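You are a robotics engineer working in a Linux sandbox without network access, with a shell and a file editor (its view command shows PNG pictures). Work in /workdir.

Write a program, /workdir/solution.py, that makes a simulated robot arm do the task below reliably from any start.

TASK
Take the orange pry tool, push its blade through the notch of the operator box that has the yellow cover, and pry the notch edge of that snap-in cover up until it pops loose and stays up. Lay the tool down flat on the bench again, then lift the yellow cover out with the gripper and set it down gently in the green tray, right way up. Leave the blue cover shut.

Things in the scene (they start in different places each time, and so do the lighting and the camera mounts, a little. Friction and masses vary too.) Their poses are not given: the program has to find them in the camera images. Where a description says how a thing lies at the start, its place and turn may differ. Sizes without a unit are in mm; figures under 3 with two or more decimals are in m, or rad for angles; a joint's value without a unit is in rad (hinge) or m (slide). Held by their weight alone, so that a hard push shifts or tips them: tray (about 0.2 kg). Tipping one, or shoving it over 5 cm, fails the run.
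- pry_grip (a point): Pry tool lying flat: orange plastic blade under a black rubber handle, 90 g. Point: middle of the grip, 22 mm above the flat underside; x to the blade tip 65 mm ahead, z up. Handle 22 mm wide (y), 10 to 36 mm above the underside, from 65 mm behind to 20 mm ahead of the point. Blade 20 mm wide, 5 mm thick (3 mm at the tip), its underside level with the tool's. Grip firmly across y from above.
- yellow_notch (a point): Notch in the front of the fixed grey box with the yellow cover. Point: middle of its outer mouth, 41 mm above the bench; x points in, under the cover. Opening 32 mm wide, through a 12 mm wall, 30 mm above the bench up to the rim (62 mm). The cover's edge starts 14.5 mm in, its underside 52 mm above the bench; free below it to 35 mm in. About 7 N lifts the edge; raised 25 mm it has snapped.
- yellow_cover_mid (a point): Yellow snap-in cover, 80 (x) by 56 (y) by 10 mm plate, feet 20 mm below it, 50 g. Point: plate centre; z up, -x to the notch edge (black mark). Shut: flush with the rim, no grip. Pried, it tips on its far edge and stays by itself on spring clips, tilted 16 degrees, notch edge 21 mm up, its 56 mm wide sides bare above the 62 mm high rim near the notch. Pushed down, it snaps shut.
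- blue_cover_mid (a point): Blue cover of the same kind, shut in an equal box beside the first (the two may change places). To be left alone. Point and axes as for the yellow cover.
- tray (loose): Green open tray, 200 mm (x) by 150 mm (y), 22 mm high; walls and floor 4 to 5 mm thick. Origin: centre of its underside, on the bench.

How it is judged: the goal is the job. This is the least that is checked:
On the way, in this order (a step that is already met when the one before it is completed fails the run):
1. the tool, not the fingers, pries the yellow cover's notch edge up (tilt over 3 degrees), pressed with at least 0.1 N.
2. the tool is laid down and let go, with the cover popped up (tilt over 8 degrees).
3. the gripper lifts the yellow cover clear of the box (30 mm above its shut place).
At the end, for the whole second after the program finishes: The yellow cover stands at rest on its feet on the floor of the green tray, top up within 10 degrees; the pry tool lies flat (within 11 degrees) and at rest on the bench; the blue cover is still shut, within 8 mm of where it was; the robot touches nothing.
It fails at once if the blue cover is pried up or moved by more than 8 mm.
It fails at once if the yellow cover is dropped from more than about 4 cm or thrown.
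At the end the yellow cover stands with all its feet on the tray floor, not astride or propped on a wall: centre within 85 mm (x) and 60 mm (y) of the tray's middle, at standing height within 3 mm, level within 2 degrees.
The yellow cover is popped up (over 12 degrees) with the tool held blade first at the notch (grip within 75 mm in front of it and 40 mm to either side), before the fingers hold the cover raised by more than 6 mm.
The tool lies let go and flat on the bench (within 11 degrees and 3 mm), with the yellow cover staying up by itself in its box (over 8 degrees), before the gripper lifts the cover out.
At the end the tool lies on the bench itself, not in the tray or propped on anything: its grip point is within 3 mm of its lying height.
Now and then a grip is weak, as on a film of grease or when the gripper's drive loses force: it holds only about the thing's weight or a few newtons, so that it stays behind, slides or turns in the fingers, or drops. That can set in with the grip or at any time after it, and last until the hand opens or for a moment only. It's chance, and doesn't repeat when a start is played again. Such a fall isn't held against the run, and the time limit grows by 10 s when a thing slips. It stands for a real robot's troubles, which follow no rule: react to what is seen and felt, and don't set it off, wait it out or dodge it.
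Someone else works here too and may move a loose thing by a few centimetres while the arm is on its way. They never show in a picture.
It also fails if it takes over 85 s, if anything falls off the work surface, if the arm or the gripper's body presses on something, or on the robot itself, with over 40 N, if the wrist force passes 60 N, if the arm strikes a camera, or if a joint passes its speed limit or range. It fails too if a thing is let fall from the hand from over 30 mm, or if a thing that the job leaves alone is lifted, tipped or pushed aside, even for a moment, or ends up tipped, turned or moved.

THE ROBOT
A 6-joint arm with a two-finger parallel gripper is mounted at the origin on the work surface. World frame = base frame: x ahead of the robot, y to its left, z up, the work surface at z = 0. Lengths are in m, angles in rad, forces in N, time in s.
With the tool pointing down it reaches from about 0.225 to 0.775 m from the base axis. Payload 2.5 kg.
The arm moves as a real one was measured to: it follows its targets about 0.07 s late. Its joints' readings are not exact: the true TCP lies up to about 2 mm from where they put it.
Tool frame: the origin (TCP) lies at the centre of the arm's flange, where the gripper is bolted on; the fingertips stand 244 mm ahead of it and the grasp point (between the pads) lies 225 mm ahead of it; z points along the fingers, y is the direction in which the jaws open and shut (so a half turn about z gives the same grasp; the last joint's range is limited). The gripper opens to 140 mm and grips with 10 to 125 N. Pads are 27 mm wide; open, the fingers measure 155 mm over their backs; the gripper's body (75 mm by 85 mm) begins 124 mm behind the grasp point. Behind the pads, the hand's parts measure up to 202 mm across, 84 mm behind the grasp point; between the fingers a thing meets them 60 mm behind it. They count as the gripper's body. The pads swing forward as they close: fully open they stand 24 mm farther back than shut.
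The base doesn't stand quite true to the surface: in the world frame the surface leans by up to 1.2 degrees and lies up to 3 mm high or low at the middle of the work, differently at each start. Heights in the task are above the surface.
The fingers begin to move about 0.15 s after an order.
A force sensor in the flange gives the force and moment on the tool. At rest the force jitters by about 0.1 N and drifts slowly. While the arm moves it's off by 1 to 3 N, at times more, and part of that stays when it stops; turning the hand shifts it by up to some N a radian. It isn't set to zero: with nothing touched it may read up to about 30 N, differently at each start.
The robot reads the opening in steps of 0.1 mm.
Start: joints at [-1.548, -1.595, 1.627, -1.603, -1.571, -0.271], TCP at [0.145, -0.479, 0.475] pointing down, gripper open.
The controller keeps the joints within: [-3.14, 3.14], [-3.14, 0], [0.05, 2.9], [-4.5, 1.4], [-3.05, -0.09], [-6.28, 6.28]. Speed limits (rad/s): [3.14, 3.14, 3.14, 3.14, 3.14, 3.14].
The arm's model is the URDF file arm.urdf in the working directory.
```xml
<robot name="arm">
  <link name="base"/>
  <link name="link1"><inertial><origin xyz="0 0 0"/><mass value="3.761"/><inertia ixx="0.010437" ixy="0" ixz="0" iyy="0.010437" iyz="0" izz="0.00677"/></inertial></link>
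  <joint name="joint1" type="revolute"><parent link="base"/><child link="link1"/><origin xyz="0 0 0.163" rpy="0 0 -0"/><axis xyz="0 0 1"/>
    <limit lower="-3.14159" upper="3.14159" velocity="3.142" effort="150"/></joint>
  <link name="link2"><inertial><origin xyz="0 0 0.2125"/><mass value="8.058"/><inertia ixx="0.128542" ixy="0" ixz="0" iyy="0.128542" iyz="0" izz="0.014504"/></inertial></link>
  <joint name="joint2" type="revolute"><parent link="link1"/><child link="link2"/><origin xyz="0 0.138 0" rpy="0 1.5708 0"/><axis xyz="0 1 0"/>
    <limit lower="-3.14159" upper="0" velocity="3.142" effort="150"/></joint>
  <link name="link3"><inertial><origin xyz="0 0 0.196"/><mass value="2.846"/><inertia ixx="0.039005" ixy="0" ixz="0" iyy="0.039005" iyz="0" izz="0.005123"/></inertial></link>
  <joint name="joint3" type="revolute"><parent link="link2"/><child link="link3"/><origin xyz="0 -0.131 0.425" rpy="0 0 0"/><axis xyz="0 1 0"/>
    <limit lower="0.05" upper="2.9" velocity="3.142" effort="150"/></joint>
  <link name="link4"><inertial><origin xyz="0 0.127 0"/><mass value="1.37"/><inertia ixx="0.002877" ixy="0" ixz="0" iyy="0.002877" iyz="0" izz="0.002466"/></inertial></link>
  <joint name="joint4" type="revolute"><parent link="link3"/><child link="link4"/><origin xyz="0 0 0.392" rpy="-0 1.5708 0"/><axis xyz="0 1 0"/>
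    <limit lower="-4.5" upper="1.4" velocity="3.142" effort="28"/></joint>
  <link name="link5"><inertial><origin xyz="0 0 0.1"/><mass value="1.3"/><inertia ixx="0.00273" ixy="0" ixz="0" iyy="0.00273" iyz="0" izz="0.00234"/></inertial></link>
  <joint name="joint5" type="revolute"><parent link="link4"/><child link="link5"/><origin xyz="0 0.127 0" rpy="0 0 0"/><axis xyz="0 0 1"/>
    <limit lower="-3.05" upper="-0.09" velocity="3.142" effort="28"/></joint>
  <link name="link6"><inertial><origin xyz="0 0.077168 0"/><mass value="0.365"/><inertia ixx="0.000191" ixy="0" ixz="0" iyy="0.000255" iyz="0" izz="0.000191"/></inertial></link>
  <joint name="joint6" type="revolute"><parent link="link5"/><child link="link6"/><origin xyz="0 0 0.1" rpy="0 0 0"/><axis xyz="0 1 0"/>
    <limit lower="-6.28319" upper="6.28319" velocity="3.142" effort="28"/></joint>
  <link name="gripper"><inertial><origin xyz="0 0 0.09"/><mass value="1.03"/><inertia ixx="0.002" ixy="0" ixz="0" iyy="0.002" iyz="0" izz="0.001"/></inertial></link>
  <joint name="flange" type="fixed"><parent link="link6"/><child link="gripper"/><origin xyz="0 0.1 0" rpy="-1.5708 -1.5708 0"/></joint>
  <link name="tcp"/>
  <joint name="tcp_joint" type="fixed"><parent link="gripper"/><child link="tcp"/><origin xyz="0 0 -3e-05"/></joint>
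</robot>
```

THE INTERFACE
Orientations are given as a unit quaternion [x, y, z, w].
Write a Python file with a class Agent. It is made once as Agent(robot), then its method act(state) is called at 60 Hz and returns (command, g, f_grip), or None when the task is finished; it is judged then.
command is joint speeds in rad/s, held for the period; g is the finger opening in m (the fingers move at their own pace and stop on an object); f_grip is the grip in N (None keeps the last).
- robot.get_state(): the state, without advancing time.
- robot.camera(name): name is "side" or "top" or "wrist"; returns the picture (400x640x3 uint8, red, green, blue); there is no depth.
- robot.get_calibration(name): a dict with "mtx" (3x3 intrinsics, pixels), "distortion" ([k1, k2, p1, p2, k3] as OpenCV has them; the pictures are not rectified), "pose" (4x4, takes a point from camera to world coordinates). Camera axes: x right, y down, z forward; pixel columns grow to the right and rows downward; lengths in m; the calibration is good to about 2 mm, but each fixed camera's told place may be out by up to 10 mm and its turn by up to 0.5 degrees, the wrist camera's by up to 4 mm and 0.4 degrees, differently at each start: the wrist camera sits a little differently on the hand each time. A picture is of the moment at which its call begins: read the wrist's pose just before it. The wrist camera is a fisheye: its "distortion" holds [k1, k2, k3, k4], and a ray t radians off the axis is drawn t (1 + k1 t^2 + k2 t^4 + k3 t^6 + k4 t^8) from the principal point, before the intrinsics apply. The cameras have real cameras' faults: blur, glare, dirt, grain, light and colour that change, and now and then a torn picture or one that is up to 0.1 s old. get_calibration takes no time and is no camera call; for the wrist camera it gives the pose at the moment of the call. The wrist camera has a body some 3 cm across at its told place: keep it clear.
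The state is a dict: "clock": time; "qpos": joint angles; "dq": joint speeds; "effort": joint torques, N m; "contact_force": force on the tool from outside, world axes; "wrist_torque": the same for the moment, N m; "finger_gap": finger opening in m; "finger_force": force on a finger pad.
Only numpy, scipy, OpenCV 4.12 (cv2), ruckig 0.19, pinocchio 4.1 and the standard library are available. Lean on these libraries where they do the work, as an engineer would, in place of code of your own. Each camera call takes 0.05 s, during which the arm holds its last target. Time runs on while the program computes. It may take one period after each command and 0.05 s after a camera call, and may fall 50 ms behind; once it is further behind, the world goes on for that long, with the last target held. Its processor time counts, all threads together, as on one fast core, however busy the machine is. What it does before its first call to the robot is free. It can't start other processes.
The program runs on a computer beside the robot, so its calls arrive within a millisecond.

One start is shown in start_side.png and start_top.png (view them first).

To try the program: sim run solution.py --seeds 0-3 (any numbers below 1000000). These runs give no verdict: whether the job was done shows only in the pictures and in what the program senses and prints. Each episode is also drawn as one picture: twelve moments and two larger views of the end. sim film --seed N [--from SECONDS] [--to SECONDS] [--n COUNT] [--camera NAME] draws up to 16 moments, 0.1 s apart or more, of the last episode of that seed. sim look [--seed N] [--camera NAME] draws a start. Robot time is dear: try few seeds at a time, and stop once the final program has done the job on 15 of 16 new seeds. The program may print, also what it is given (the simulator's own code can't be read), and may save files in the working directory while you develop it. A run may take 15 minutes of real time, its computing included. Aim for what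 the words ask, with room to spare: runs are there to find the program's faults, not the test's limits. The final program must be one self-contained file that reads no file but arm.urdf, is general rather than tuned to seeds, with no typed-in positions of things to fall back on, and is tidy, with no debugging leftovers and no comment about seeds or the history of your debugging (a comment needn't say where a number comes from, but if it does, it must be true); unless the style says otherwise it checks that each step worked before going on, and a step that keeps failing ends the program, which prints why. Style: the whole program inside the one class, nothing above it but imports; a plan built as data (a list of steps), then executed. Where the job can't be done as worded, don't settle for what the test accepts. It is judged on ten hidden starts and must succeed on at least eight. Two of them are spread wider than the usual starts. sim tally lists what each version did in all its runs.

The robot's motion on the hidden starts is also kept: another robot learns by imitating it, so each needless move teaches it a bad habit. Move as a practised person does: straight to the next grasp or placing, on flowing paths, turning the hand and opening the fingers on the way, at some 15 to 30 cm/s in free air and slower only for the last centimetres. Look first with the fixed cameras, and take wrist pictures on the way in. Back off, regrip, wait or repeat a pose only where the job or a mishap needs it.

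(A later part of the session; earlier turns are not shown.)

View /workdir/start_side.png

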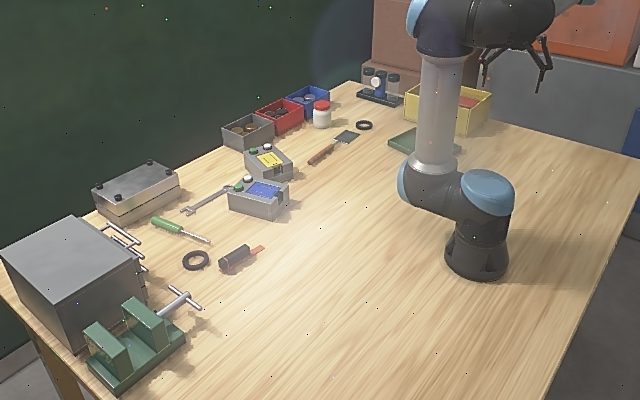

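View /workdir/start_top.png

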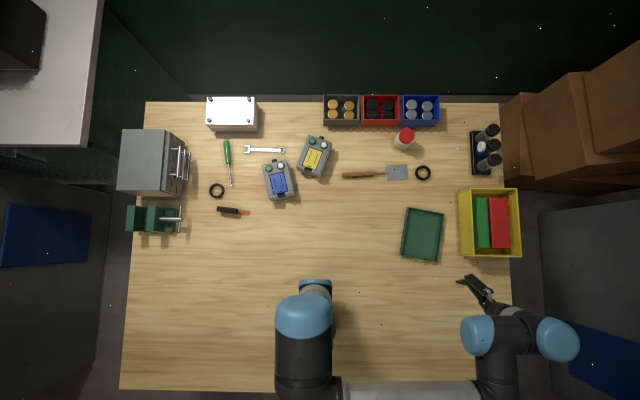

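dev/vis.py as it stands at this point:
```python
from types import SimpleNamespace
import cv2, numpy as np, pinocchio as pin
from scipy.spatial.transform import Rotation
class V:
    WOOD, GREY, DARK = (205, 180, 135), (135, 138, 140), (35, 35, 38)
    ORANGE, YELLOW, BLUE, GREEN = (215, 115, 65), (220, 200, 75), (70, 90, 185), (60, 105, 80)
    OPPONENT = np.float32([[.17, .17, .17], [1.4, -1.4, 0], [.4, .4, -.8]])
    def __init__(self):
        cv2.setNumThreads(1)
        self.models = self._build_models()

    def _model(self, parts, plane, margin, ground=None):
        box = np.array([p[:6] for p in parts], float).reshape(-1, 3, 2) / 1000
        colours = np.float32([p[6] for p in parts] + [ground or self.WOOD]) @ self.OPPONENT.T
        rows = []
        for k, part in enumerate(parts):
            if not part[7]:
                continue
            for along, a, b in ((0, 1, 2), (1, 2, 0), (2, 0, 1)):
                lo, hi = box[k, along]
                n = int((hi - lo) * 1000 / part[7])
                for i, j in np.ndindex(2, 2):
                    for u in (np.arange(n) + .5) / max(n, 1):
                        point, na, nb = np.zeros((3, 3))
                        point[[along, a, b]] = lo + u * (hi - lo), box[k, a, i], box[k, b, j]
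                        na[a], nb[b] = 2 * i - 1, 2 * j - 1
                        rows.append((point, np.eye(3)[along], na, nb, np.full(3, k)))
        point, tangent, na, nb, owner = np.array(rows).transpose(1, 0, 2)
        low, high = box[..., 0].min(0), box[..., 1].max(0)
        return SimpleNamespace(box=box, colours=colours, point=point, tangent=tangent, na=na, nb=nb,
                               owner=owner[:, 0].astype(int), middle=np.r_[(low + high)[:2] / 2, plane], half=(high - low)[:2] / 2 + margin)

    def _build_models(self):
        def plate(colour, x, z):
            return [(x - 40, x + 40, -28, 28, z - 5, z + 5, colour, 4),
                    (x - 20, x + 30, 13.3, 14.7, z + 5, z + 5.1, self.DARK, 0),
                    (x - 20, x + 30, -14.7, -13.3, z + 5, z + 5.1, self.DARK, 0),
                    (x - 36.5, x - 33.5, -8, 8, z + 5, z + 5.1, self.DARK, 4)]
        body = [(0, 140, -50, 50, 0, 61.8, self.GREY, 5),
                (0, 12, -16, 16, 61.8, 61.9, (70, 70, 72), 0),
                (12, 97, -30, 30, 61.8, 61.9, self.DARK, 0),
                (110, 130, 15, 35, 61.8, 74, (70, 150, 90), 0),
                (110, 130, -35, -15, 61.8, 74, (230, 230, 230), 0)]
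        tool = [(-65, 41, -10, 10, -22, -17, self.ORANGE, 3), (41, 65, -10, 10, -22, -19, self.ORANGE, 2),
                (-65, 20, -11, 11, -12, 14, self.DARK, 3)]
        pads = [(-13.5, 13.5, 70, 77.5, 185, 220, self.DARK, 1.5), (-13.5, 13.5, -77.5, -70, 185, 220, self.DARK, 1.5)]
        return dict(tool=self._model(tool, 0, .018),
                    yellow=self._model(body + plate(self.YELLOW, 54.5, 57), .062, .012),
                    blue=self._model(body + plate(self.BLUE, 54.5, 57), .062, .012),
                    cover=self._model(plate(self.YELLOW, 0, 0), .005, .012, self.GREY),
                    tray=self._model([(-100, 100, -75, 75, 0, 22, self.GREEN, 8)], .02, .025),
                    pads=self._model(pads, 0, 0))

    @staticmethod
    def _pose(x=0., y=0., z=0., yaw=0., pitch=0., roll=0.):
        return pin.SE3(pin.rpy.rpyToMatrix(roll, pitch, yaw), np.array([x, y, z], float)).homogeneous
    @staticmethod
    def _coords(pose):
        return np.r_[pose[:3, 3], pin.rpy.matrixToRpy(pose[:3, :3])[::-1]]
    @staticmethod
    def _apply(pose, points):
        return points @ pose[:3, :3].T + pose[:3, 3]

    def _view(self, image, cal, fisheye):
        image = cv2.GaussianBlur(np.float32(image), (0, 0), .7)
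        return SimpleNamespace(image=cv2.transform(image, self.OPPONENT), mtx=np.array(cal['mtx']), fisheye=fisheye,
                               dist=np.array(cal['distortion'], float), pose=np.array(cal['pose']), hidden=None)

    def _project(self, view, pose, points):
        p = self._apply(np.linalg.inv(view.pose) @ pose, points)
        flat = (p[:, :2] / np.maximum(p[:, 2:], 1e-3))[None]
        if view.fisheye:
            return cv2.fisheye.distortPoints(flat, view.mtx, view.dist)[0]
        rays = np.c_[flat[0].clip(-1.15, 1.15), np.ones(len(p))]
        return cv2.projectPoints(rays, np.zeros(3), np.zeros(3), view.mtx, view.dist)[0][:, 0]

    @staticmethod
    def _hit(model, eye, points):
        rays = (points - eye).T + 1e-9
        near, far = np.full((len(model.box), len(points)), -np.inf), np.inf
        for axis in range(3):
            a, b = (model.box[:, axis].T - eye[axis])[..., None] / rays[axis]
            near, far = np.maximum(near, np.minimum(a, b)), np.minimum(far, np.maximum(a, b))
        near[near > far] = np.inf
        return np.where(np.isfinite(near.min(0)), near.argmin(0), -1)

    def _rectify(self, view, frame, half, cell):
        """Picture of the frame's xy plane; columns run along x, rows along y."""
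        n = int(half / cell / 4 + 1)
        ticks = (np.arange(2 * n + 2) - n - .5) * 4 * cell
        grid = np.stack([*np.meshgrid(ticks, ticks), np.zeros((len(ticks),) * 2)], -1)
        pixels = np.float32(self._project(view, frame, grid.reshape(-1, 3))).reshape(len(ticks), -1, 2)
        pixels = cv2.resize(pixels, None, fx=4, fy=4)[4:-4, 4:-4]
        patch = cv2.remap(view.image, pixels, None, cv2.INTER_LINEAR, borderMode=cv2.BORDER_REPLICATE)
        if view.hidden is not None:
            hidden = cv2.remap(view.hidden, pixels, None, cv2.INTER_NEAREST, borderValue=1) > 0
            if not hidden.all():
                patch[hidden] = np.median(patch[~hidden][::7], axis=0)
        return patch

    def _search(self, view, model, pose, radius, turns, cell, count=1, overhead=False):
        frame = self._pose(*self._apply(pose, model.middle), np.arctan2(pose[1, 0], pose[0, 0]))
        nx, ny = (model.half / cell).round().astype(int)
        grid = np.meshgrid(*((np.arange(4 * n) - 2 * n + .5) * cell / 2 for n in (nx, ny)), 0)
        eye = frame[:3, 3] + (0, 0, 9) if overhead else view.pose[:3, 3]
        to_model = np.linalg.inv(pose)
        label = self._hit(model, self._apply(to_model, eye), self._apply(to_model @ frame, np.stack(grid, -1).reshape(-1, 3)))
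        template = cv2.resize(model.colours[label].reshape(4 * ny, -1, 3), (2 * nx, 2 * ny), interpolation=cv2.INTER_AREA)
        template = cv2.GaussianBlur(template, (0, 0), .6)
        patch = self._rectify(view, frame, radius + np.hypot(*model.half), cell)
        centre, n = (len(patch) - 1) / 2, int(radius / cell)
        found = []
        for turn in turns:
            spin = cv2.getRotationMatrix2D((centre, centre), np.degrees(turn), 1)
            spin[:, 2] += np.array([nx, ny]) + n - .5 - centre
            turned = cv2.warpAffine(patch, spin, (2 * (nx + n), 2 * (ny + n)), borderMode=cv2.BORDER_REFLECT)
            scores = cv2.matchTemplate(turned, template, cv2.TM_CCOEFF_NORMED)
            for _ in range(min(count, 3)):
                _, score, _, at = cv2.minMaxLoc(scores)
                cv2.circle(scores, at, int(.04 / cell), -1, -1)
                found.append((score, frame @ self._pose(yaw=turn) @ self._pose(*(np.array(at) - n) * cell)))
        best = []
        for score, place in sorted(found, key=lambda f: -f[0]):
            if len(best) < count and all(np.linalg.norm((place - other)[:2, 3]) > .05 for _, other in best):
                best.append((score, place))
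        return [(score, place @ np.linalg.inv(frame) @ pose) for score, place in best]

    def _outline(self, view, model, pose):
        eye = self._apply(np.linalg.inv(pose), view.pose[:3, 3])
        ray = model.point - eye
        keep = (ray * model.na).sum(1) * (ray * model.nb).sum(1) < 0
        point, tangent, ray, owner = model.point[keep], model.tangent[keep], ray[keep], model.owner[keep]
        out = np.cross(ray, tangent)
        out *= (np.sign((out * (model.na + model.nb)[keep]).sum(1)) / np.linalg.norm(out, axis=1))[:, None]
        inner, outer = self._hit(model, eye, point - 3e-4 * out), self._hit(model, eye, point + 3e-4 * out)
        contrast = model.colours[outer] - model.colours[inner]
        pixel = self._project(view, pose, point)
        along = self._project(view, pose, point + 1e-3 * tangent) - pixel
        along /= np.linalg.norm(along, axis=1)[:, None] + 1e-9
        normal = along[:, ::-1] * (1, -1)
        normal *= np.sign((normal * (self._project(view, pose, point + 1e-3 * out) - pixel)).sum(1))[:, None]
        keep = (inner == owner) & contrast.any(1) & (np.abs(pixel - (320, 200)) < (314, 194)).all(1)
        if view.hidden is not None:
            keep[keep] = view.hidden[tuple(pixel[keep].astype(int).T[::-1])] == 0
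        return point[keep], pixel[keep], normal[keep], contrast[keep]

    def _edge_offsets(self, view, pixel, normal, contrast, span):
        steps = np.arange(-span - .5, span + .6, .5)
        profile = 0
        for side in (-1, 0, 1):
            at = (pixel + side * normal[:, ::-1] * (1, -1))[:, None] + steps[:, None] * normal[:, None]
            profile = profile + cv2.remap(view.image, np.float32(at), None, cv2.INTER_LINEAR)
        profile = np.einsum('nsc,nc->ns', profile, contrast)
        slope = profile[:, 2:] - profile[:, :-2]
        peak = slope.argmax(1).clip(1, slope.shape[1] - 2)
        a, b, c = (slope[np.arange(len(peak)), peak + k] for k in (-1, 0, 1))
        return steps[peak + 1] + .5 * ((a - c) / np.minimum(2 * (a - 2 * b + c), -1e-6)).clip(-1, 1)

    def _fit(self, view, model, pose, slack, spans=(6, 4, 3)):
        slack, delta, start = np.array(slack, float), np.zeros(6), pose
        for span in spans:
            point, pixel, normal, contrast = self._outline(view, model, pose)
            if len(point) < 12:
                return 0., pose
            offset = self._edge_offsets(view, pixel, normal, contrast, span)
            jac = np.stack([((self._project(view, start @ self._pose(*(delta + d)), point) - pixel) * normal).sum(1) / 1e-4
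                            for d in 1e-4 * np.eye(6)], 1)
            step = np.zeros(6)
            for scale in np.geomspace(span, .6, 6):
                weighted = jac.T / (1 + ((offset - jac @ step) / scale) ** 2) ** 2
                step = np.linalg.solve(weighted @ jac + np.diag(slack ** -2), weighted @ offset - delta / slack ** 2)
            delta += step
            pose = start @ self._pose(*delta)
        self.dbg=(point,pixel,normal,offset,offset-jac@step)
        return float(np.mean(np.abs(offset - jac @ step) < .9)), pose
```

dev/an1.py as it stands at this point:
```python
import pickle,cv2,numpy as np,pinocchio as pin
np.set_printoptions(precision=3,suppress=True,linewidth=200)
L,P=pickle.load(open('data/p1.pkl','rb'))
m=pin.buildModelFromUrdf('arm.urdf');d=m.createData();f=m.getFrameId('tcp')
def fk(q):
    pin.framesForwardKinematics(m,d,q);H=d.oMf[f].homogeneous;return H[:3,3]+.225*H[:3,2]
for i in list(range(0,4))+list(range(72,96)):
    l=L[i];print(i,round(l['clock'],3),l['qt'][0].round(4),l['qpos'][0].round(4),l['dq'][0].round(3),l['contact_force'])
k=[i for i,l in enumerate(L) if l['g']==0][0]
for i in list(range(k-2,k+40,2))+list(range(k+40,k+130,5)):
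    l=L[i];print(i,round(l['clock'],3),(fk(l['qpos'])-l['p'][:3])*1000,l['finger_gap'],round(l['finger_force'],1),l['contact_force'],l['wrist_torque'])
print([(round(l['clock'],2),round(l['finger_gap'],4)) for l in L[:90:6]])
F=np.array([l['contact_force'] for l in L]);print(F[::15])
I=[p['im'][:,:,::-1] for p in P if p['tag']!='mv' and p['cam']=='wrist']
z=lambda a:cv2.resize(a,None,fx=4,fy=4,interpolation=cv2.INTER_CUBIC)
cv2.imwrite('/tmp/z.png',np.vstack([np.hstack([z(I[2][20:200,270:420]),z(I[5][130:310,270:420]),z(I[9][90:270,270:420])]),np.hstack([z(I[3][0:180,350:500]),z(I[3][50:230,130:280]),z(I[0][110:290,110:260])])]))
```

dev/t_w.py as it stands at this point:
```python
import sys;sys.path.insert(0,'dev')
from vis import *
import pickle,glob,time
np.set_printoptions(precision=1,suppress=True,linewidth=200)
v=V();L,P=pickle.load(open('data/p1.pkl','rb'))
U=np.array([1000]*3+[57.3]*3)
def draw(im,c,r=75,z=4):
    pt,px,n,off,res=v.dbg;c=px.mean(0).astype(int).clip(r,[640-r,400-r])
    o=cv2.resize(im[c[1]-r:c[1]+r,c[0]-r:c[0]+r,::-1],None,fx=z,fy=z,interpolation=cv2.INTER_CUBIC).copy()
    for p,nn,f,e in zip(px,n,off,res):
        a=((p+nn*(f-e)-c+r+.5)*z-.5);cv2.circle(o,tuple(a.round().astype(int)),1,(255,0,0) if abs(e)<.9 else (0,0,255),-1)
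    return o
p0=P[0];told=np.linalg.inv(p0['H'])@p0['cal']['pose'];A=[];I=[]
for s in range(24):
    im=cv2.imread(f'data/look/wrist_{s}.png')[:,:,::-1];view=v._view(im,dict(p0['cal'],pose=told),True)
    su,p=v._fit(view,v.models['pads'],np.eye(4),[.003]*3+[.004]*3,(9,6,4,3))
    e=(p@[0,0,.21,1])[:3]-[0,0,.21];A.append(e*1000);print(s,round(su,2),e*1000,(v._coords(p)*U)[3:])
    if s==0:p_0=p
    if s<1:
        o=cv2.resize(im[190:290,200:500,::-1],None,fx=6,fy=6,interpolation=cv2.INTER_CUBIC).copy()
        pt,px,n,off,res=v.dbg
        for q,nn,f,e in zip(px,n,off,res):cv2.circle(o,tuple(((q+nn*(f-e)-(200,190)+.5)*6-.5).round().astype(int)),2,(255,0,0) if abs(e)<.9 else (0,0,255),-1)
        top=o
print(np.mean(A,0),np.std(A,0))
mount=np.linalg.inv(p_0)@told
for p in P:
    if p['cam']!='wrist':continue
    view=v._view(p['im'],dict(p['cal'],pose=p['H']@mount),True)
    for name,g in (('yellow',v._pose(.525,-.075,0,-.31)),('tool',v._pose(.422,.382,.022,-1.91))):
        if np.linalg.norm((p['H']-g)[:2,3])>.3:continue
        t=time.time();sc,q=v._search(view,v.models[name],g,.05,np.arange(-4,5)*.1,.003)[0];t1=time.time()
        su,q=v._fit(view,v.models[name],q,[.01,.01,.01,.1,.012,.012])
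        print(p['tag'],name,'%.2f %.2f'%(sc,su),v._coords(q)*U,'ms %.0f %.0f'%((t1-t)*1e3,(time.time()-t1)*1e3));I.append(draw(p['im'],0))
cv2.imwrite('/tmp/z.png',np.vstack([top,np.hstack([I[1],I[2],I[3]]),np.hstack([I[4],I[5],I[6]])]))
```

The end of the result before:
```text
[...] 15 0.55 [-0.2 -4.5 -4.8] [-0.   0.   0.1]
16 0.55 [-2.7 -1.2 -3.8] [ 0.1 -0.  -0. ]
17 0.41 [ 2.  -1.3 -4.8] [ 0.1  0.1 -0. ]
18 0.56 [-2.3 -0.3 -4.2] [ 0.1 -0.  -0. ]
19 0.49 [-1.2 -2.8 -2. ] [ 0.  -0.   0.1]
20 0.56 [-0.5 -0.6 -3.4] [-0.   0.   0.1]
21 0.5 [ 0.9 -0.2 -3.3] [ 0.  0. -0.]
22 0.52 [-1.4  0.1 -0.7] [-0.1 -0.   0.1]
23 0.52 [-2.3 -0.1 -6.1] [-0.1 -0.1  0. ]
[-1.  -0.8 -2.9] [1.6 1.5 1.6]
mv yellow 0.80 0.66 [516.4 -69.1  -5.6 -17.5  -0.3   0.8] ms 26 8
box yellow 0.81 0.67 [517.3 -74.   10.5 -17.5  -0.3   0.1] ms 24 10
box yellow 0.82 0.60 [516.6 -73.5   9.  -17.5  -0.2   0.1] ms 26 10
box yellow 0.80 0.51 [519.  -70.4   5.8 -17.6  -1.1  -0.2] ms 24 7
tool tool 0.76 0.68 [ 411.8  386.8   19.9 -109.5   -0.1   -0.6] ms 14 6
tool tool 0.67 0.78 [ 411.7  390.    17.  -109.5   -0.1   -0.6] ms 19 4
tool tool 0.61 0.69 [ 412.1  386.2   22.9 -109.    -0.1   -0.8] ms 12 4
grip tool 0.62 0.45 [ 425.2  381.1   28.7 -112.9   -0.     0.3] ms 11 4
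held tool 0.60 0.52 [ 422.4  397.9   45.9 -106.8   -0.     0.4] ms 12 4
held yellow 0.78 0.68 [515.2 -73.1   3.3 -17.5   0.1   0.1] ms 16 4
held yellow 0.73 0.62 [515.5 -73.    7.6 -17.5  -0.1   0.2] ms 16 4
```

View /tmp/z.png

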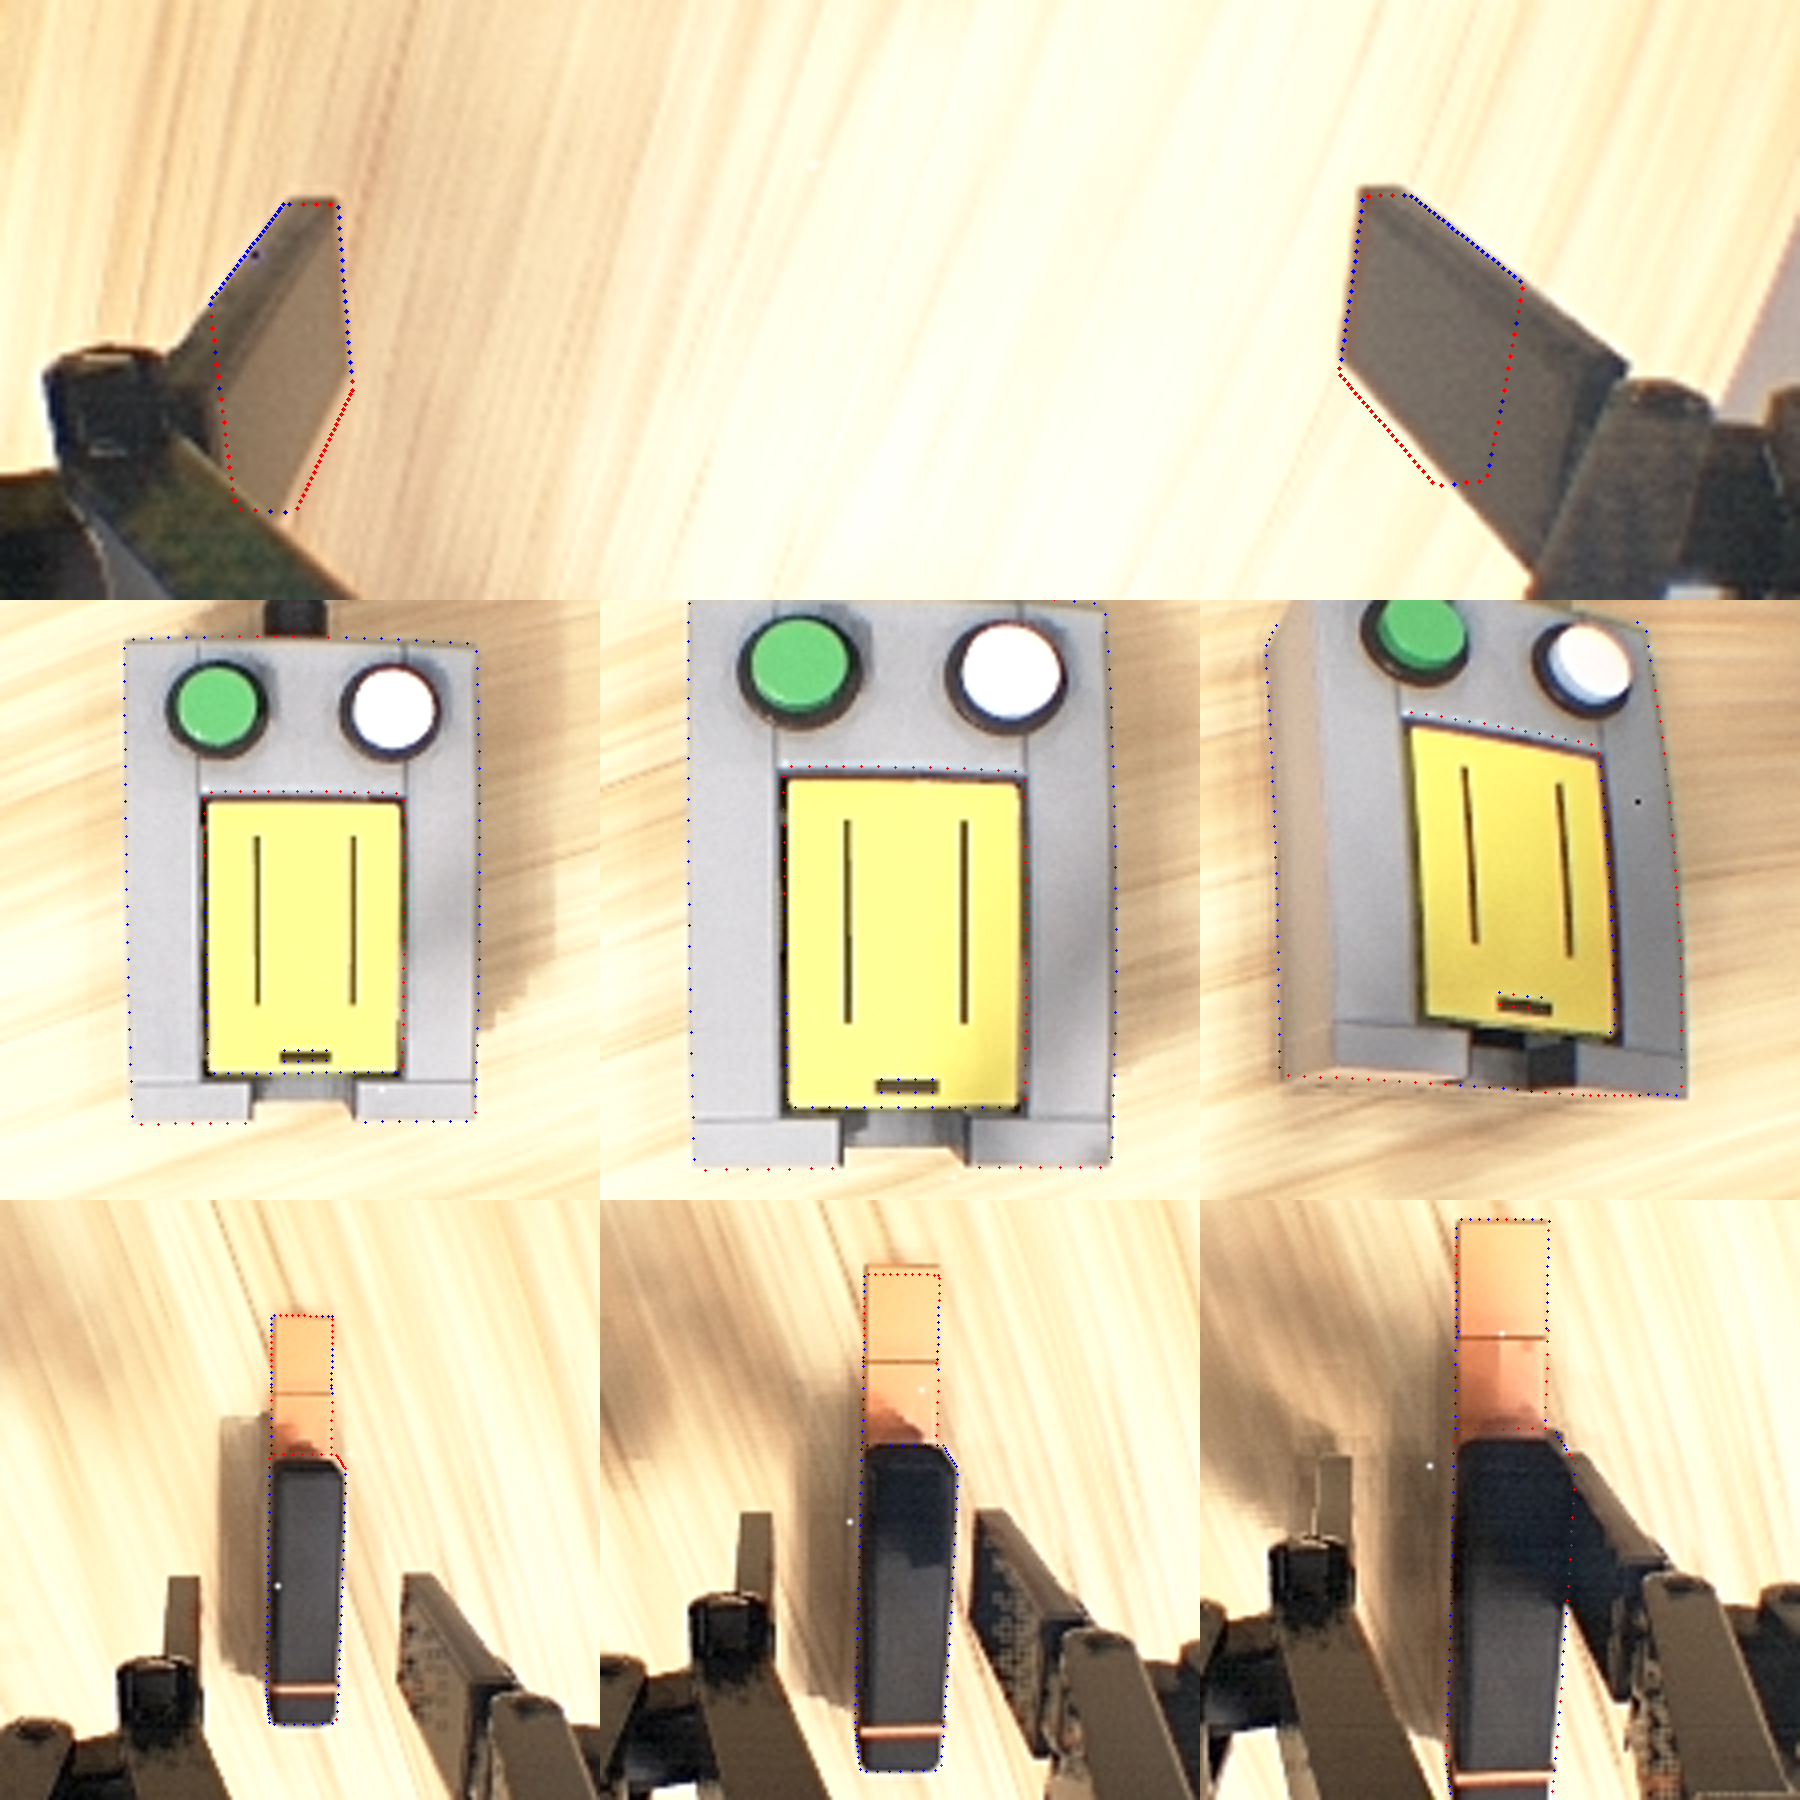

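```bash
cd /workdir; python3 - <<'E'
s=open('dev/vis.py').read()
a=s.index('    def _fit(')
s=s[:a]+'''    def _fit(self, view, model, pose, slack, spans=(6, 4, 3)):
        slack, delta, start = np.r_[slack, .2], np.zeros(7), pose
        for span in spans:
            point, pixel, normal, contrast = self._outline(view, model, pose)
            if len(point) < 12:
                return 0., pose
            bloom = -np.sign(contrast[:, 0])
            offset = self._edge_offsets(view, pixel, normal, contrast, span) - delta[6] * bloom
            moved = [self._project(view, start @ self._pose(*(delta[:6] + d)), point) for d in 1e-4 * np.eye(6)]
            jac = np.c_[((moved - pixel) * normal).sum(2).T / 1e-4, bloom]
            step = np.zeros(7)
            for scale in np.geomspace(span, 1, 6):
                weighted = jac.T / (1 + ((offset - jac @ step) / scale) ** 2) ** 2
                step = np.linalg.solve(weighted @ jac + np.diag(slack ** -2), weighted @ offset - delta / slack ** 2)
            delta += step
            pose = start @ self._pose(*delta[:6])
        self.dbg=(point,pixel,normal,offset,offset-jac@step);self.bloom=delta[6]
        return float(np.mean(np.abs(offset - jac @ step) < .9)), pose
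'''
open('dev/vis.py','w').write(s)
E
cat > dev/t_dims.py <<'E'
import sys;sys.path.insert(0,'dev')
from vis import *
import pickle
from scipy.optimize import least_squares
np.set_printoptions(precision=2,suppress=True,linewidth=200)
v=V();L,P=pickle.load(open('data/p1.pkl','rb'));U=np.array([1000]*3+[57.3]*3)
p0=P[0];told=np.linalg.inv(p0['H'])@p0['cal']['pose']
views=[v._view(cv2.imread(f'data/look/wrist_{s}.png')[:,:,::-1],dict(p0['cal'],pose=told),True) for s in range(24)]
def pads(d):
    x0,x1,yi,yo,z,dy=d
    m=v._model([(x0,x1,yi+dy,yo+dy,z-35,z,v.DARK,1.5),(x0,x1,-yo+dy,-yi+dy,z-35,z,v.DARK,1.5)],0,0)
    k=m.point[:,2]>(z-34.9)/1000
    for a in 'point tangent na nb owner'.split():setattr(m,a,getattr(m,a)[k])
    return m
d=np.array([-13.5,13.5,70,77.5,218,0.])
for it in range(4):
    m=pads(d);obs=[];X=[]
    for w in views:
        su,p=v._fit(w,m,np.eye(4),[.003]*3+[.004]*3,(9,6,4,3));pt,px,n,off,res=v.dbg
        idx=[np.argmin(np.abs(m.point-q).sum(1)) for q in pt];obs.append((w,idx,px+n*off[:,None],n));X.append(p[:3,3]*1000)
        if it==3:print(round(su,2),p[:3,3]*1000,round(v.bloom,2))
    def f(x):
        mm=pads(np.r_[x[:4],d[4],x[5]]);pts=mm.point+(0,0,(x[4]-d[4])/1000);r=[]
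        if len(pts)!=len(m.point):
            pts=m.point.copy()
        # move points affinely
        pts=m.point*1000;pts=pts.copy();pts[:,0]=x[0]+(pts[:,0]-d[0])/(d[1]-d[0])*(x[1]-x[0]);y=pts[:,1]-d[5];pts[:,1]=np.sign(y)*(x[2]+(abs(y)-d[2])/(d[3]-d[2])*(x[3]-x[2]))+x[5];pts[:,2]+=x[4]-d[4]
        for i,(w,idx,e,n) in enumerate(obs):
            t=x[6+3*i:9+3*i];r+=[((v._project(w,np.eye(4),(pts[idx]+t)/1000)-e)*n).sum(1),t/2*.3]
        return np.concatenate(r)
    d=least_squares(f,np.r_[d,np.ravel(X)],loss='soft_l1',f_scale=.5,max_nfev=8).x[:6];print(d)
E
python3 dev/t_dims.py
cat > dev/t_ortho.py <<'E'
import sys;sys.path.insert(0,'dev')
from vis import *
import pickle
v=V();L,P=pickle.load(open('data/p1.pkl','rb'))
p=[p for p in P if p['tag']=='box'][1]
view=v._view(p['im'],p['cal'],True);view.image=np.float32(p['im'])
w=v._view(p['im'],p['cal'],True)
sc,q=v._search(w,v.models['yellow'],v._pose(.525,-.075,0,-.31),.05,np.arange(-4,5)*.1,.003)[0]
cov=q@v._pose(.0545,0,.057)
su,cov=v._fit(w,v.models['cover'],cov,[.01,.01,.01,.1,.005,.005]);print(su,v._coords(cov),v.bloom)
o=v._rectify(view,cov@v._pose(.0155,0,.005),.1,.0002);c=len(o)/2
o=o.clip(0,255).astype(np.uint8)[:,:,::-1].copy()
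for k in range(-100,101,10):
    cv2.line(o,(int(c+k*5),0),(int(c+k*5),len(o)),(255,0,0),1);cv2.line(o,(0,int(c+k*5)),(len(o),int(c+k*5)),(255,0,0),1);cv2.putText(o,str(k+70),(int(c+k*5),15),0,.5,(0,0,0));cv2.putText(o,str(k),(0,int(c+k*5)),0,.5,(0,0,0))
cv2.imwrite('/tmp/z.png',o)
E
python3 dev/t_ortho.py
```

View /tmp/z.png

```text
[-19.28   9.15  74.5   82.08 231.27   0.62]
[-30.19   1.23  83.14  91.36 255.22   3.2 ]
[-30.39   0.92  83.46  91.53 255.77   3.27]
1.0 [-1.46  1.02 -0.55] 0.59
1.0 [-1.02 -2.81  0.14] 0.22
1.0 [-2.52  0.45  1.3 ] 0.25
1.0 [ 0.85  0.03 -1.17] 0.27
1.0 [1.82 0.16 4.24] 0.39
1.0 [3.78 0.76 2.6 ] 0.29
1.0 [ 0.54  1.14 -2.28] 0.31
1.0 [ 0.54 -0.87 -0.51] 0.28
1.0 [-0.47 -1.87 -0.27] 0.3
1.0 [ 0.88  1.65 -0.3 ] 0.24
1.0 [-1.57 -2.78  3.24] 0.34
1.0 [-2.47  1.25  2.03] 0.39
1.0 [ 1.86 -0.74 -1.75] 0.28
1.0 [ 0.71  2.07 -1.36] 0.31
1.0 [-1.12  0.82  0.04] 0.25
1.0 [ 0.95 -4.08 -2.1 ] 0.3
1.0 [-1.79 -0.86 -1.54] 0.25
0.83 [ 2.87 -0.97 -2.4 ] 0.29
0.88 [-1.88  0.18 -1.93] 0.18
1.0 [-0.27 -2.7   1.  ] 0.28
1.0 [ 0.69  0.19 -1.  ] 0.28
1.0 [ 2.14  0.18 -0.52] 0.28
1.0 [-0.57  0.88  2.3 ] 0.23
0.99 [-0.67  0.23 -3.54] 0.6
[-29.45   1.49  82.86  90.7  253.7    3.06]
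1.0 [ 5.64340572e-01 -8.93913121e-02  6.23409725e-02 -3.13867770e-01
 -1.45003225e-04 -1.19104472e-05] 0.04591298247858717
```

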